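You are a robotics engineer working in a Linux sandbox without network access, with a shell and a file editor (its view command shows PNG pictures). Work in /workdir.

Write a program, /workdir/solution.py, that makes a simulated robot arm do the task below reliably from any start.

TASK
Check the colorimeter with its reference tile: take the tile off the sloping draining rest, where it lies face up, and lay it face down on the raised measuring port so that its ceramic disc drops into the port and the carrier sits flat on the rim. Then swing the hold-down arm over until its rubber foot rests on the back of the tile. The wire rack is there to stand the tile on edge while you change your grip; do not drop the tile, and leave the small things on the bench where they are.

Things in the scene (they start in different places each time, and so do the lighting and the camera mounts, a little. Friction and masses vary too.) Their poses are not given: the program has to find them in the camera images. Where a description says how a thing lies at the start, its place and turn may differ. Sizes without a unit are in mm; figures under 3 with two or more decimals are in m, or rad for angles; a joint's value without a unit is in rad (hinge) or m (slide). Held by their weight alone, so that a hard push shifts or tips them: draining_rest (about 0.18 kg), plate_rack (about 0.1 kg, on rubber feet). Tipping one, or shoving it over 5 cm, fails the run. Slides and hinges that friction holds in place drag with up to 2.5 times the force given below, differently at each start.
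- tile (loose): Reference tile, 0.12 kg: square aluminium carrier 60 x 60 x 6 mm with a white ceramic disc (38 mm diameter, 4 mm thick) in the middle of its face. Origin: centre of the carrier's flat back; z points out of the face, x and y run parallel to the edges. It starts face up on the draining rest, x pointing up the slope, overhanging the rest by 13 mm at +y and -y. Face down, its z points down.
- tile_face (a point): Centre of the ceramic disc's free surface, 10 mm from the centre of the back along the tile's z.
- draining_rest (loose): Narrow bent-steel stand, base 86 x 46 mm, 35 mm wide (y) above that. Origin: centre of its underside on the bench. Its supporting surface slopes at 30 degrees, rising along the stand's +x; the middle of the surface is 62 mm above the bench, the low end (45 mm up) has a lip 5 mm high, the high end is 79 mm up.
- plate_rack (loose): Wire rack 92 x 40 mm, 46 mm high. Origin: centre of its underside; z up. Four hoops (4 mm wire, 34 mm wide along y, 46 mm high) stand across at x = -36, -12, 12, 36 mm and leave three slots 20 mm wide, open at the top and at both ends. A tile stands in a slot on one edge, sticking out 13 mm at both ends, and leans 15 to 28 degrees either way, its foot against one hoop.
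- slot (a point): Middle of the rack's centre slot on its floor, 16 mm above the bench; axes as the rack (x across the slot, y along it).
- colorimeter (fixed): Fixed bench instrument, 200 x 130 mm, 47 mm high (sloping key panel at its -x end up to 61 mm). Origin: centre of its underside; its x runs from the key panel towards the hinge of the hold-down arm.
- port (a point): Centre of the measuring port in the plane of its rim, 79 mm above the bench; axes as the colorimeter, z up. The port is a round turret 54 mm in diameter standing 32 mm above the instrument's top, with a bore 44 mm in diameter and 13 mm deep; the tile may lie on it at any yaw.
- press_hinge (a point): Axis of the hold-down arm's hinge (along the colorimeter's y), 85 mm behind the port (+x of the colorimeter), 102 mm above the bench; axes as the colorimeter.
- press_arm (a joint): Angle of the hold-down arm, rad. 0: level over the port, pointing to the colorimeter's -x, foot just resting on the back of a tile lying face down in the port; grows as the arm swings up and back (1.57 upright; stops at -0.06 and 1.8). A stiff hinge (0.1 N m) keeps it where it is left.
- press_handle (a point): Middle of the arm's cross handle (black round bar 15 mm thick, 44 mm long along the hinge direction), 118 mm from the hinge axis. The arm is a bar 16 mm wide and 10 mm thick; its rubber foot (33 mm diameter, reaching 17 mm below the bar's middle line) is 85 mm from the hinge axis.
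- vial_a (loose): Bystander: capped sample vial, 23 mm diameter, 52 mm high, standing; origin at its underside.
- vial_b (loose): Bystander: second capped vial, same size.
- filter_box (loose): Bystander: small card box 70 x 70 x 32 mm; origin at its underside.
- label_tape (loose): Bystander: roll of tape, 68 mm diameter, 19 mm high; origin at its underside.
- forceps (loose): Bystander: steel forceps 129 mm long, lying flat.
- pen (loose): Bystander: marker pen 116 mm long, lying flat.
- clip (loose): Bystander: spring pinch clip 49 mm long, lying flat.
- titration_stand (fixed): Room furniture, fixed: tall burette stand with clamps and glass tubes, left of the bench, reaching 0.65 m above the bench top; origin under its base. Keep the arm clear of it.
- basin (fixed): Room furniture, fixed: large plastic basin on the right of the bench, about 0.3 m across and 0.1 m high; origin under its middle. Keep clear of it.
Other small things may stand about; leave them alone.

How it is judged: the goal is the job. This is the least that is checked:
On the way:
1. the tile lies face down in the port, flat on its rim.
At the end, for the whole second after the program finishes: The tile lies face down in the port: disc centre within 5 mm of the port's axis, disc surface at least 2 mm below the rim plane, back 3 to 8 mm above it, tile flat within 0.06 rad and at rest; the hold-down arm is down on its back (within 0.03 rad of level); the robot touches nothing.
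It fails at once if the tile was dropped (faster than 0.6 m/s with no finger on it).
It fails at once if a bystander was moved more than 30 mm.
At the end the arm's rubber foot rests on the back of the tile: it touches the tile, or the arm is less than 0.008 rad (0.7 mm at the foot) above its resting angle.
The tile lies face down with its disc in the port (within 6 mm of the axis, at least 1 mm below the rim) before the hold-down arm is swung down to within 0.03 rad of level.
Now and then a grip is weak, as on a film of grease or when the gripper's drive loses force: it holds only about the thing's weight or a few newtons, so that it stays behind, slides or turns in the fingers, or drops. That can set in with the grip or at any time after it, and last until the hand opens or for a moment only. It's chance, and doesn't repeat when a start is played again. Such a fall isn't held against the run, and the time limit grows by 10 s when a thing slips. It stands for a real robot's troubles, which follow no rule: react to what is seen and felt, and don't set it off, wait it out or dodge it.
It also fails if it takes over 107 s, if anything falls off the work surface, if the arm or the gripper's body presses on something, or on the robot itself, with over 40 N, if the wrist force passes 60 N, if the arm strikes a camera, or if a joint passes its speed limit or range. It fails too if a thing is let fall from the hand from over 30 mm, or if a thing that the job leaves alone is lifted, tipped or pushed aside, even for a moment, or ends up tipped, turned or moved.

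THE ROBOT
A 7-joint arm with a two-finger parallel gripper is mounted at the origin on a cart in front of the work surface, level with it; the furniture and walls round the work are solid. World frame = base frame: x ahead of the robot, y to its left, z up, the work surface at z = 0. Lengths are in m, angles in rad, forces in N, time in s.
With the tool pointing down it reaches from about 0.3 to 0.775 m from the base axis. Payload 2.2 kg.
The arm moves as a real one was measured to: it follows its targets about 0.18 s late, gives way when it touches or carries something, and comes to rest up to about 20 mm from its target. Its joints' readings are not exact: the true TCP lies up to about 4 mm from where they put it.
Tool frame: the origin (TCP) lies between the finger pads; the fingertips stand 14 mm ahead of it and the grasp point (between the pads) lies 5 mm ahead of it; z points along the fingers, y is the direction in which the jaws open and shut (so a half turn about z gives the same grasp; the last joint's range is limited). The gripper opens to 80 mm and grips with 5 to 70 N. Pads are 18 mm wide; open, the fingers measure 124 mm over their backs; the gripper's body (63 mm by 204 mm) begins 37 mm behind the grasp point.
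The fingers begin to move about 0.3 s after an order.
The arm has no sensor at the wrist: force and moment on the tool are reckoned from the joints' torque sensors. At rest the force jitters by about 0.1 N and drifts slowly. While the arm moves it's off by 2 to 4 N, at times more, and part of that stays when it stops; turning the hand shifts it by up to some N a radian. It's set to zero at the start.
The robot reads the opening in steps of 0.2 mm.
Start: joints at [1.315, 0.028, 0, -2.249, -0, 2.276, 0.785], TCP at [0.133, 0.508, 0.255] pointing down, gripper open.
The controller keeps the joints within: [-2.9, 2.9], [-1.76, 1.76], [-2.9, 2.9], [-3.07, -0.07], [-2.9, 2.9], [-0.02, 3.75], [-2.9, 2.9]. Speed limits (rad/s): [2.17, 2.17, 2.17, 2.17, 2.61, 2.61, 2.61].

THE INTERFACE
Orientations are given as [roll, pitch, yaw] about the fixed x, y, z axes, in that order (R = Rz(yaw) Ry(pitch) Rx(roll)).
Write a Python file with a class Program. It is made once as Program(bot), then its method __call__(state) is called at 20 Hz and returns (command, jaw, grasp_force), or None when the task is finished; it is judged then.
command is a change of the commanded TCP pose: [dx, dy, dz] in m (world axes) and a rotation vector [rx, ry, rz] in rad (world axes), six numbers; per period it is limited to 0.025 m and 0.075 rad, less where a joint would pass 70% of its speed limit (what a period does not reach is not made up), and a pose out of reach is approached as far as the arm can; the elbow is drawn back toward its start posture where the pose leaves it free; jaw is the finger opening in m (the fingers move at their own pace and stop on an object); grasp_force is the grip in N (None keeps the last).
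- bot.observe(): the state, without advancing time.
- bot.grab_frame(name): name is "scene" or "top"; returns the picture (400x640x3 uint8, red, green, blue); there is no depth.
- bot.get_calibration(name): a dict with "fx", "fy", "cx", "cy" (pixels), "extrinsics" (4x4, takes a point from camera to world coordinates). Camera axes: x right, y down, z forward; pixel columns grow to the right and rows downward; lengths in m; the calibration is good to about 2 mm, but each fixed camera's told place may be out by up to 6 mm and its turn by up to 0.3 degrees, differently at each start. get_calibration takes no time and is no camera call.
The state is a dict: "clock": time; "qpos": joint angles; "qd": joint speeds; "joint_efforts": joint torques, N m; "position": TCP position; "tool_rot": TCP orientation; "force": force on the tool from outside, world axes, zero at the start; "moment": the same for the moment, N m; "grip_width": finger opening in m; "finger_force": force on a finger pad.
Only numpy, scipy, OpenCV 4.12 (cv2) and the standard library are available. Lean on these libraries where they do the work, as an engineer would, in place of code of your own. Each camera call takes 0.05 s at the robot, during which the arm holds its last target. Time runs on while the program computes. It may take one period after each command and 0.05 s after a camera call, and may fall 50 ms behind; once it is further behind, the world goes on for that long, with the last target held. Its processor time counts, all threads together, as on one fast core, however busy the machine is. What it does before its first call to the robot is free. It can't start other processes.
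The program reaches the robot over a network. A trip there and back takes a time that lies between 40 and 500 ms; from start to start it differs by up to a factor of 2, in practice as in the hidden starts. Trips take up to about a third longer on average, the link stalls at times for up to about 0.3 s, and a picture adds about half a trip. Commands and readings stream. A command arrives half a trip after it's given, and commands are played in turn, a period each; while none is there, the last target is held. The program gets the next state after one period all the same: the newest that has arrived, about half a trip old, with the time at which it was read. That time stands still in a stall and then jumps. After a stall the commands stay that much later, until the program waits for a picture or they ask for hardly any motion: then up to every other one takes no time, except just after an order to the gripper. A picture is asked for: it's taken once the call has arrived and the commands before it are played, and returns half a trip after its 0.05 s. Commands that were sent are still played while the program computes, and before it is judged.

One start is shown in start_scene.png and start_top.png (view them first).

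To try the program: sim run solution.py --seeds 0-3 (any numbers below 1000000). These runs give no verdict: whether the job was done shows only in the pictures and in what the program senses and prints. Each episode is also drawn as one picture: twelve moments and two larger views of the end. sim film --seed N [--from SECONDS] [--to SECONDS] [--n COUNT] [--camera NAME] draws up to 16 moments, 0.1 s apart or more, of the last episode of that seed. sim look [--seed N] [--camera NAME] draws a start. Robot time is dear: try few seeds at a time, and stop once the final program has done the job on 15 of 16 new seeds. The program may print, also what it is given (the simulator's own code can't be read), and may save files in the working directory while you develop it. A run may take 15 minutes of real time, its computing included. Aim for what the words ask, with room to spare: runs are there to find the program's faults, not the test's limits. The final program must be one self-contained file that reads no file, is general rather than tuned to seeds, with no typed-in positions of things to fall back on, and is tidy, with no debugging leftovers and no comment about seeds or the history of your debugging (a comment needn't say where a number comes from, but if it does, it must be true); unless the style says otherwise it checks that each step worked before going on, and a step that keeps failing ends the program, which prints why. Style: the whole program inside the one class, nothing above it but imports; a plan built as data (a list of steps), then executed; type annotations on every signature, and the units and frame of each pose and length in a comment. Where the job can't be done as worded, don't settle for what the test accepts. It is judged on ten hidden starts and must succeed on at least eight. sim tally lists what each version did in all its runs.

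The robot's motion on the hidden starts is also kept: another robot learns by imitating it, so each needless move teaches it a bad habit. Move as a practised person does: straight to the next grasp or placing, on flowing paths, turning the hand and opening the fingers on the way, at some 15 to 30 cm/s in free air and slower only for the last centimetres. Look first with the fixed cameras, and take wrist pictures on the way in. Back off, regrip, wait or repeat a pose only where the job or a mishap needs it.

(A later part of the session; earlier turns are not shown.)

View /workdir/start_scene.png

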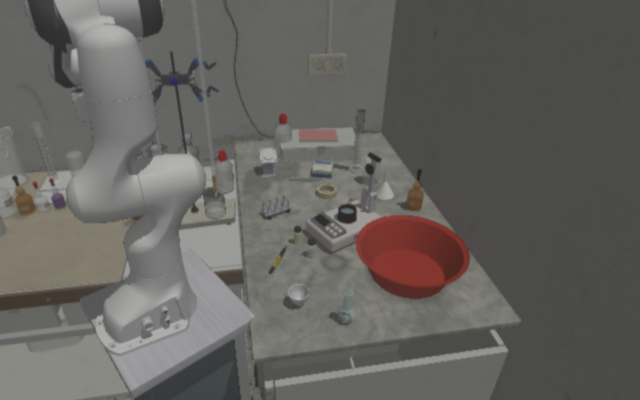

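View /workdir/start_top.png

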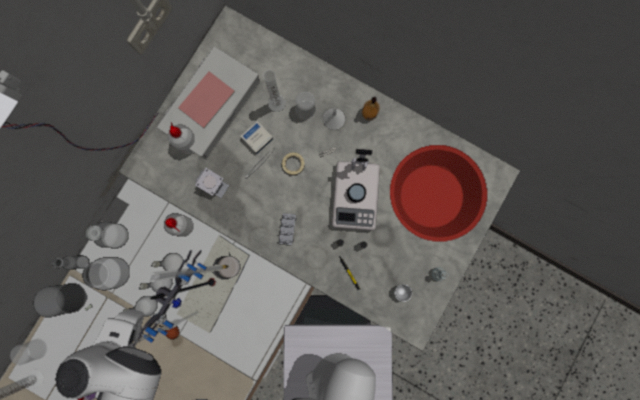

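```bash
cd /workdir; cat > vis.py <<'E'
import numpy as np, cv2
from scipy.spatial.transform import Rotation
class Vis:
    SUB=5; BLUR=0.75
    @staticmethod
    def pose(xyz=(0,0,0), yaw=0., pitch=0., roll=0.):
        T=np.eye(4); T[:3,:3]=Rotation.from_euler('ZYX',[yaw,pitch,roll]).as_matrix(); T[:3,3]=xyz; return T
    @staticmethod
    def prism(material,size,centre,sides=4,frame=None):
        """faces of a box or (sides>4) cylinder, mm"""
        a=(np.arange(sides)+.5)*2*np.pi/sides
        ring=np.c_[np.cos(a),np.sin(a)]*(np.sqrt(.5) if sides==4 else .5*np.sqrt(2*np.pi/sides/np.sin(2*np.pi/sides)))
        lo,hi=((np.c_[ring,np.full(sides,z)]*size+centre)/1000 for z in(-.5,.5))
        faces=[np.array([lo[i-1],lo[i],hi[i],hi[i-1]]) for i in range(sides)]+[lo[::-1],hi]
        if size[2]==0: faces=[hi]
        if frame is not None: faces=[f@frame[:3,:3].T+frame[:3,3] for f in faces]
        return [(material,f) for f in faces]
    @staticmethod
    def shape(faces,flip=None):
        V=[f for _,f in faces]
        n=np.array([np.cross(f[1]-f[0],f[2]-f[1]) for f in V]); n/=np.linalg.norm(n,axis=1)[:,None]
        ax=np.abs(n+[0,0,1e-6]).argmax(1)
        keys=[(m,-1 if m.startswith('black') else 2*a+(v[a]>0)) for (m,_),a,v in zip(faces,ax,n)]
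        names=sorted(set(keys))
        return dict(V=np.vstack(V),cut=np.cumsum([0]+[len(f) for f in V]),n=n,c=np.array([f[0] for f in V]),g=np.array([names.index(k) for k in keys]),names=names,flip=flip)
    @staticmethod
    def project(cam,P):
        T=cam['extrinsics']; q=(np.asarray(P)-T[:3,3])@T[:3,:3]
        return q[...,:2]/q[...,2:]*[cam['fx'],cam['fy']]+[cam['cx'],cam['cy']]
    def draw(self,cam,items,box,colours):
        """items: [(shape,pose)], colours list per item (G,C<=4) -> blurred HxWxC"""
        u0,v0,w,h=box; S=self.SUB
        im=np.zeros((h*S,w*S,4),np.uint8)
        for (m,T),col in zip(items,colours):
            eye=(cam['extrinsics'][:3,3]-T[:3,3])@T[:3,:3]
            uv=np.rint(((self.project(cam,m['V']@T[:3,:3].T+T[:3,3])-[u0,v0]+.5)*S-.5)*16).astype(np.int32)
            seen=np.flatnonzero(((eye-m['c'])*m['n']).sum(1)>0)
            for i in seen[::-1] if eye[2]<0 else seen:
                cv2.fillConvexPoly(im,uv[m['cut'][i]:m['cut'][i+1]],col[m['g'][i]],cv2.LINE_8,4)
        return im
    def soften(self,im,box):
        return cv2.GaussianBlur(cv2.resize(im.astype(np.float32),tuple(box[2:]),interpolation=cv2.INTER_AREA),(5,5),self.BLUR)
    def cover(self,cam,items,box):
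        off=np.cumsum([1]+[len(m['names']) for m,_ in items])
        lab=self.draw(cam,items,box,[[(int(o+g),0,0,0) for g in range(len(m['names']))] for o,(m,_) in zip(off,items)])[...,0]
        S=self.SUB;w,h=box[2:];G=off[-1]
        cell=(np.arange(h*S)[:,None]//S*w+np.arange(w*S)//S)*G
        C=np.bincount((cell+lab).ravel(),minlength=h*w*G).reshape(h,w,G).astype(np.float32)/S**2
        return cv2.GaussianBlur(C,(5,5),self.BLUR).reshape(h*w,G),off
    def window(self,cam,items,pad):
        uv=np.vstack([self.project(cam,m['V']@T[:3,:3].T+T[:3,3]) for m,T in items])
        lo=np.clip(np.floor(uv.min(0))-pad,0,[630,390]).astype(int);hi=np.clip(np.ceil(uv.max(0))+pad,lo+8,[640,400]).astype(int)
        return (int(lo[0]),int(lo[1]),int(hi[0]-lo[0]),int(hi[1]-lo[1]))
    MIX=np.array([[1,1,1]/np.sqrt(3),2*np.array([1,0,-1])/np.sqrt(2),2*np.array([1,-2,1])/np.sqrt(6)]).T
    def compare(self,view,build,x,steps,sigma=7.):
        """normal equations of one view"""
        cam,img,hidden=view['cam'],view['img'],view.get('hidden')
        shift=view.get('shift')
        def place(x):
            it=build(x,view['name']); return it
        items=place(x); box=self.window(cam,items,5); u0,v0,w,h=box
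        C,off=self.cover(cam,items,box)
        use=cv2.dilate((C[:,0]<.5).reshape(h,w).astype(np.uint8),cv2.getStructuringElement(cv2.MORPH_ELLIPSE,(7,7)))>0
        if hidden is not None: use&=~hidden[v0:v0+h,u0:u0+w]
        use=use.ravel()
        n=len(x)
        if use.sum()<20: return np.zeros((n,n)),np.zeros(n),dict(cost=0,n=0,gain=0)
        Y=img[v0:v0+h,u0:u0+w].reshape(-1,3)[use].astype(float)
        vv,uu=np.divmod(np.flatnonzero(use),w)
        sp=5.
        gv,gu=np.arange(0,h+sp-1,sp),np.arange(0,w+sp-1,sp)
        B=(np.maximum(0,1-abs(vv[:,None]-gv)/sp)[:,:,None]*np.maximum(0,1-abs(uu[:,None]-gu)/sp)[:,None,:]).reshape(len(vv),-1)
        Dv,Du=np.diff(np.eye(len(gv)),axis=0),np.diff(np.eye(len(gu)),axis=0)
        L=np.kron(Dv.T@Dv,np.eye(len(gu)))+np.kron(np.eye(len(gv)),Du.T@Du)
        C=C[use]; A=np.c_[C[:,1:],B*C[:,:1]]; G=C.shape[1]-1
        dark=np.array([k[0].startswith('black') for m,_ in items for k in m['names']])
        lam=np.r_[np.where(dark,.3,.03),np.full(B.shape[1],1e-4)]
        Rg=np.diag(lam); Rg[G:,G:]+=.3*L
        prior=np.tile(Y.mean(0),(len(lam),1)); prior[:G][dark]=30
        wt=np.ones(len(Y))
        for _ in range(3):
            N=A.T@(A*wt[:,None])+Rg; col=np.linalg.solve(N,A.T@(Y*wt[:,None])+lam[:,None]*prior)
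            r=(Y-A@col)@self.MIX; e=(r**2).sum(1)/(3*sigma**2); wt=1/(1+e)
        back=B@col[G:]
        cs=[[(*np.clip(c,0,255).tolist(),255.) for c in col[a-1:b-1]] for a,b in zip(off,off[1:])]
        def pic(x):
            im=self.soften(self.draw(cam,place(x),box,cs),box).reshape(-1,4)[use]
            return (im[:,:3]+back*(1-im[:,3:]/255))@self.MIX
        J=np.zeros((len(Y),3,n))
        for k,s in enumerate(steps):
            if s: d=np.eye(n)[k]*s; J[...,k]=(pic(x+d)-pic(x-d))/(2*s)
        Jw=J*wt[:,None,None]
        AJ=(A.T@Jw.reshape(len(Y),-1))
        H=np.einsum('pck,pcl->kl',Jw,J)-np.einsum('ack,acl->kl',AJ.reshape(-1,3,n),np.linalg.solve(N,AJ).reshape(-1,3,n))
        g=np.einsum('pck,pc->k',Jw,r)
        r0=(Y-B@np.linalg.solve(B.T@B+.3*L+1e-6*np.eye(len(L)),B.T@Y))@self.MIX
        out=np.zeros((h*w,3));out[use]=A@col
        return H/sigma**2,g/sigma**2,dict(cost=np.log1p(e).sum(),n=len(Y),gain=np.log1p((r0**2).sum(1)/(3*sigma**2)).sum()-np.log1p(e).sum(),box=box,pic=out.reshape(h,w,3),col=col[:G],rms=np.sqrt((r**2).mean()))
    def fit(self,views,build,spread,steps,iters=8,x0=None):
        n=len(spread);x=np.zeros(n) if x0 is None else np.array(x0,float);P=np.diag(1/np.square(spread))
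        for it in range(iters):
            res=[self.compare(v,build,x,steps) for v in views]
            H=sum(r[0] for r in res)/4;g=sum(r[1] for r in res)/4
            d=np.linalg.solve(H+P,g-P@x); d/=max(1,np.max(abs(d)/np.array(steps))/3); x=x+d
            if np.max(abs(d)/np.array(steps))<.1: break
        return x,H,[r[2] for r in res],it
E
cat > mod.py <<'E'
from vis import *
V=Vis();pr=V.prism;po=V.pose
def tile(so=24,sr=5):
    return pr('carrier',(60,60,6),(0,0,3))+sum((pr('black',(sr,sr,0),(a*so,b*so,6),8) for a in(-1,1) for b in(-1,1)),[])+pr('disc',(38,38,4),(0,0,8),16)
SL=po((0,0,.062),pitch=-np.pi/6)
def rest(bt=3,l0=-27,l1=27,th=3,bx=0):
    return pr('base',(86,46,bt),(bx,0,bt/2))+pr('steel',(th,35,59+l1*.577),(l1,0,(59+l1*.577)/2+1))+pr('steel',(th,35,59+l0*.577),(l0,0,(59+l0*.577)/2+1))+pr('top',(68,35,3),(0,0,-1.5),frame=SL)
def rack(t=4,fx=38,fy=14,fd=11,w=3.2,ly=15,tz=44):
    f=sum((pr('black',(fd,fd,16-t),(a*fx,b*fy,(16-t)/2),8) for a in(-1,1) for b in(-1,1)),[])+pr('plate',(92,40,t),(0,0,16-t/2))
    for x in(36,12,-12,-36): f+=pr('wire',(w,w,tz-16),(x,ly,(tz+16)/2))+pr('wire',(w,w,tz-16),(x,-ly,(tz+16)/2))+pr('bar',(w,2*ly+w,w),(x,0,tz))
    return f
E
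cat > t9.py <<'E'
from common import *; from mod import *; from t1 import w,crop,st; import time,sys
def views(s): d=load(s); return [dict(name=n,cam=d[n+'_cal'],img=d[n][0]) for n in('top','scene')]
def offs(v,P):
    d=P-v['cam']['extrinsics'][:3,3]; d/=np.linalg.norm(d); a=np.cross(d,[0,0,1.]);a/=np.linalg.norm(a); return np.array([a,np.cross(a,d)])
def show(vs,res,k=5,h=26):
    o=[]
    for v,r in zip(vs,res):
        u0,v0,w_,h_=r['box'];m=v['img'].copy();sub=m[v0:v0+h_,u0:u0+w_];ok=r['pic'].sum(2)>0;sub[ok]=np.clip(r['pic'][ok],0,255);sub[~ok]=(sub[~ok]*.8)
        c=(u0+w_/2,v0+h_/2);o.append(st(np.vstack([crop(v['img'],c,h,k),crop(m,c,h,k)])))
    return np.vstack(o)
YT=[.25,.58,.5,.47,-.15,.3,-.05,.5,.8,.75,-.05,-.35,.2,-.2,.4,-.35,.15,.3,.15,.55,.1,-.25,0,0]
YR=[.2,.85,-.45,-.1,-.3,.3,-.17,.4,-.17,.2,.95,-.1,-.08,-.3,.2,.3,.5,.15,.4,0,.35,-.05,.15,.1]
def run(s,k,shape,yaw,z):
    vs=views(s);P=w(s,k,z);P[2]=0;O=offs(vs[1],P)
    def build(x,n):
        T=po(P+[x[0],x[1],0]+(x[3:5]@O if n=='scene' else 0),yaw+x[2]); return [(shape,T)]
    t=time.time();x,H,res,it=V.fit(vs,build,[.01,.01,.3,.01,.01],[.001,.001,.03,.001,.001],20)
    print(s,(x*[1e3,1e3,57,1e3,1e3]).round(1),(np.sqrt(np.diag(np.linalg.inv(H)))*[1e3,1e3,57,1e3,1e3]).round(2),[(round(r['rms'],1),round(r['gain'])) for r in res],it,round(time.time()-t,2))
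    return (P+[x[0],x[1],0],yaw+x[2],x[3:5]@O),show(vs,res)
if __name__=='__main__':
  tr=V.shape(rest()+[(m,f@SL[:3,:3].T+SL[:3,3]+SL[:3,0]*-.003) for m,f in tile()]);rk=V.shape(rack());out={}
  for k,sh,Y,z in((0,tr,YT,.07),(1,rk,YR,.02)):
    r=[run(s,k,sh,Y[s],z) for s in range(24)];out[k]=[a[0] for a in r]
    cv2.imwrite('z%d.png'%k,np.vstack([np.hstack([a[1] for a in r[i:i+7]]) for i in(0,7)])[...,::-1])
  pickle.dump(out,open('data/fit0.pkl','wb'))
E
export OMP_NUM_THREADS=1 OPENBLAS_NUM_THREADS=1; python3 t9.py
```

View /workdir/z0.png

View /workdir/z1.png

```text
0 [ 5.9  1.2 -1.8  8.3  1.8] [0.22 0.22 0.38 0.32 0.25] [(np.float64(7.5), 121), (np.float64(7.4), 132)] 17 1.01
1 [ 7.   5.1 -5.5 -1.   4.9] [0.15 0.17 0.3  0.27 0.2 ] [(np.float64(9.6), 295), (np.float64(6.0), 293)] 19 1.02
2 [ 2.3  4.4 -7.1 -8.   2.2] [0.22 0.22 0.33 0.27 0.17] [(np.float64(11.7), 31), (np.float64(10.1), 294)] 17 0.8
3 [ 3.7  3.6 -2.9 -3.3  1.1] [0.16 0.22 0.32 0.27 0.2 ] [(np.float64(8.0), 215), (np.float64(11.4), 203)] 10 0.43
4 [ 6.3  0.3 -4.2 -1.5  1.3] [0.13 0.15 0.25 0.18 0.16] [(np.float64(8.4), 353), (np.float64(10.3), 419)] 15 0.73
5 [ 4.1  2.2 -1.6 -1.1  1.1] [0.16 0.17 0.25 0.21 0.17] [(np.float64(6.4), 337), (np.float64(12.7), 392)] 8 0.46
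6 [ 6.4  1.6  5.7 -2.9  6.7] [0.22 0.18 0.33 0.28 0.2 ] [(np.float64(6.7), 113), (np.float64(7.5), 282)] 11 0.52
7 [ 5.2  2.7 -4.2 -2.1 -0.3] [0.2  0.2  0.28 0.23 0.16] [(np.float64(5.6), 194), (np.float64(11.9), 399)] 10 0.54
8 [ 2.7  4.8 -7.6  3.7  4. ] [0.11 0.12 0.25 0.2  0.15] [(np.float64(9.5), 455), (np.float64(8.5), 383)] 12 0.59
9 [ 4.1  4.8  1.4 -8.6  2.6] [0.18 0.19 0.27 0.22 0.16] [(np.float64(6.2), 144), (np.float64(9.4), 421)] 15 0.73
10 [ 5.1 -0.7 -3.2  2.2  7.7] [0.17 0.2  0.35 0.29 0.24] [(np.float64(4.8), 263), (np.float64(7.4), 219)] 11 0.57
11 [ 7.7 -1.  -6.  -1.4 -3. ] [0.23 0.22 0.33 0.27 0.25] [(np.float64(7.9), 73), (np.float64(10.1), 240)] 13 0.74
12 [ 6.4  1.5  3.   4.3 -2.5] [0.16 0.16 0.25 0.23 0.18] [(np.float64(6.4), 319), (np.float64(9.5), 472)] 10 0.47
13 [ 4.8 -1.8 -4.1 -2.   0.8] [0.22 0.2  0.35 0.27 0.21] [(np.float64(5.6), 196), (np.float64(10.2), 332)] 6 0.3
14 [ 6.1  1.6 -2.2 -0.1  4.2] [0.17 0.17 0.32 0.23 0.18] [(np.float64(8.9), 306), (np.float64(8.2), 280)] 9 0.52
15 [ 7.1 -1.1 -1.1  0.6  3.4] [0.22 0.22 0.32 0.24 0.25] [(np.float64(8.0), 112), (np.float64(15.6), -131)] 19 0.82
16 [4.3 1.8 4.6 1.3 6.9] [0.19 0.22 0.3  0.25 0.19] [(np.float64(10.1), 91), (np.float64(10.0), 351)] 12 0.5
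17 [5.8 1.5 0.2 2.4 3.3] [0.23 0.21 0.35 0.29 0.2 ] [(np.float64(6.5), 189), (np.float64(8.2), 267)] 11 0.48
18 [ 5.9  0.3 -3.1  7.  -0.8] [0.17 0.18 0.31 0.24 0.19] [(np.float64(7.2), 250), (np.float64(11.8), 267)] 13 0.48
19 [ 5.7  4.  -5.1 -6.3 -6.5] [0.13 0.18 0.31 0.27 0.22] [(np.float64(5.9), 365), (np.float64(7.4), 265)] 11 0.43
20 [5.4 1.3 7.  1.5 5.3] [0.19 0.16 0.34 0.27 0.22] [(np.float64(5.4), 249), (np.float64(5.7), 205)] 13 0.52
21 [ 5.1 -2.1 -1.1 -1.5  6.8] [0.24 0.22 0.32 0.27 0.19] [(np.float64(8.0), 115), (np.float64(13.2), 280)] 13 0.56
22 [ 6.1  0.8 -0.4 -2.2 -1.7] [0.16 0.15 0.25 0.22 0.18] [(np.float64(8.0), 329), (np.float64(11.2), 287)] 8 0.35
23 [ 6.3 -0.2 -0.7 -3.8  3.3] [0.21 0.23 0.31 0.25 0.18] [(np.float64(7.1), 160), (np.float64(8.6), 440)] 12 0.6
0 [-3.7 -0.2  0.4 11.2 -1.8] [0.21 0.48 0.27 0.38 0.26] [(np.float64(6.5), 157), (np.float64(8.3), 382)] 19 0.8
1 [-3.   0.4 -1.8 -0.5  3. ] [0.19 0.21 0.26 0.32 0.24] [(np.float64(11.4), 128), (np.float64(8.4), 278)] 8 0.34
2 [ 3.1  4.1 -2.6  2.2 -1.1] [0.22 0.27 0.4  0.36 0.31] [(np.float64(10.4), 77), (np.float64(16.6), 23)] 15 0.63
3 [ 0.3  0.4 -3.1 -4.  -1. ] [0.18 0.26 0.21 0.24 0.21] [(np.float64(7.2), 184), (np.float64(9.7), 519)] 14 0.59
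4 [ 0.2  2.1 -1.8 -0.3 -1.2] [0.14 0.23 0.22 0.22 0.2 ] [(np.float64(7.8), 357), (np.float64(9.6), 446)] 4 0.2
5 [ 0.9  1.6  0.8  0.2 -1.5] [0.17 0.22 0.17 0.24 0.18] [(np.float64(7.8), 356), (np.float64(13.0), 482)] 5 0.23
6 [-1.5  2.1 -2.  -0.   3.8] [0.18 0.3  0.27 0.27 0.21] [(np.float64(8.6), 136), (np.float64(9.8), 420)] 19 0.75
7 [ 0.5  0.5  3.8 -0.6 -2.4] [0.21 0.31 0.21 0.33 0.23] [(np.float64(6.4), 209), (np.float64(11.9), 320)] 8 0.36
8 [ 0.9  2.5 -0.7  4.5  1. ] [0.13 0.18 0.21 0.2  0.18] [(np.float64(9.1), 345), (np.float64(10.9), 520)] 9 0.4
9 [ 4.2  1.1  3.3 -8.   0.6] [0.21 0.25 0.17 0.25 0.2 ] [(np.float64(9.4), 114), (np.float64(12.2), 392)] 15 0.57
10 [ 2.3  4.2 -5.1  2.1  1.3] [0.24 0.23 0.35 0.37 0.19] [(np.float64(5.2), 213), (np.float64(5.2), 166)] 19 0.73
11 [ 3.4  3.4 -1.4  1.6 -1.8] [0.24 0.24 0.25 0.31 0.27] [(np.float64(9.3), 160), (np.float64(7.6), 420)] 5 0.23
12 [ 0.5  0.8 -1.5  4.4 -3.3] [0.15 0.21 0.22 0.26 0.27] [(np.float64(8.9), 476), (np.float64(6.6), 428)] 13 0.51
13 [-1.3  1.5 -1.2  1.  -2.2] [0.2  0.2  0.29 0.27 0.19] [(np.float64(5.5), 234), (np.float64(12.2), 239)] 5 0.25
14 [ 0.6  1.7  0.4 -0.2  0.1] [0.19 0.25 0.31 0.32 0.26] [(np.float64(8.7), 246), (np.float64(9.6), 176)] 4 0.21
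15 [ 4.1  0.3  1.9  5.  -1.2] [0.17 0.23 0.19 0.25 0.2 ] [(np.float64(6.6), 262), (np.float64(11.0), 473)] 19 0.68
16 [-0.7 -0.5  4.2  1.5  4.7] [0.17 0.21 0.2  0.27 0.17] [(np.float64(9.0), 275), (np.float64(11.4), 381)] 9 0.37
17 [-1.3  0.   4.2  5.1  2.4] [0.22 0.3  0.26 0.31 0.22] [(np.float64(9.8), 68), (np.float64(9.1), 304)] 19 0.87
18 [ 1.7  0.   1.8  8.6 -3.1] [0.26 0.25 0.24 0.29 0.27] [(np.float64(7.9), 214), (np.float64(12.1), 333)] 13 0.46
19 [  1.4   2.4   2.2  -4.  -11.9] [0.18 0.29 0.27 0.28 0.23] [(np.float64(7.1), 232), (np.float64(7.9), 364)] 19 0.82
20 [-4.6 -2.7 -4.6  0.3  5.4] [0.31 0.21 0.3  0.33 0.3 ] [(np.float64(8.9), 150), (np.float64(8.2), 287)] 17 0.71
21 [ 2.  -0.1 -3.8 -0.9  3.5] [0.22 0.31 0.26 0.3  0.22] [(np.float64(9.3), 174), (np.float64(10.2), 420)] 14 0.58
22 [ 0.   1.5  0.8 -2.9 -4.1] [0.12 0.19 0.2  0.21 0.19] [(np.float64(8.7), 380), (np.float64(8.5), 480)] 8 0.4
23 [ 1.8  3.4  3.6 -4.6  0.6] [0.39 0.32 0.4  0.45 0.32] [(np.float64(7.0), 102), (np.float64(13.2), 108)] 19 0.75
```

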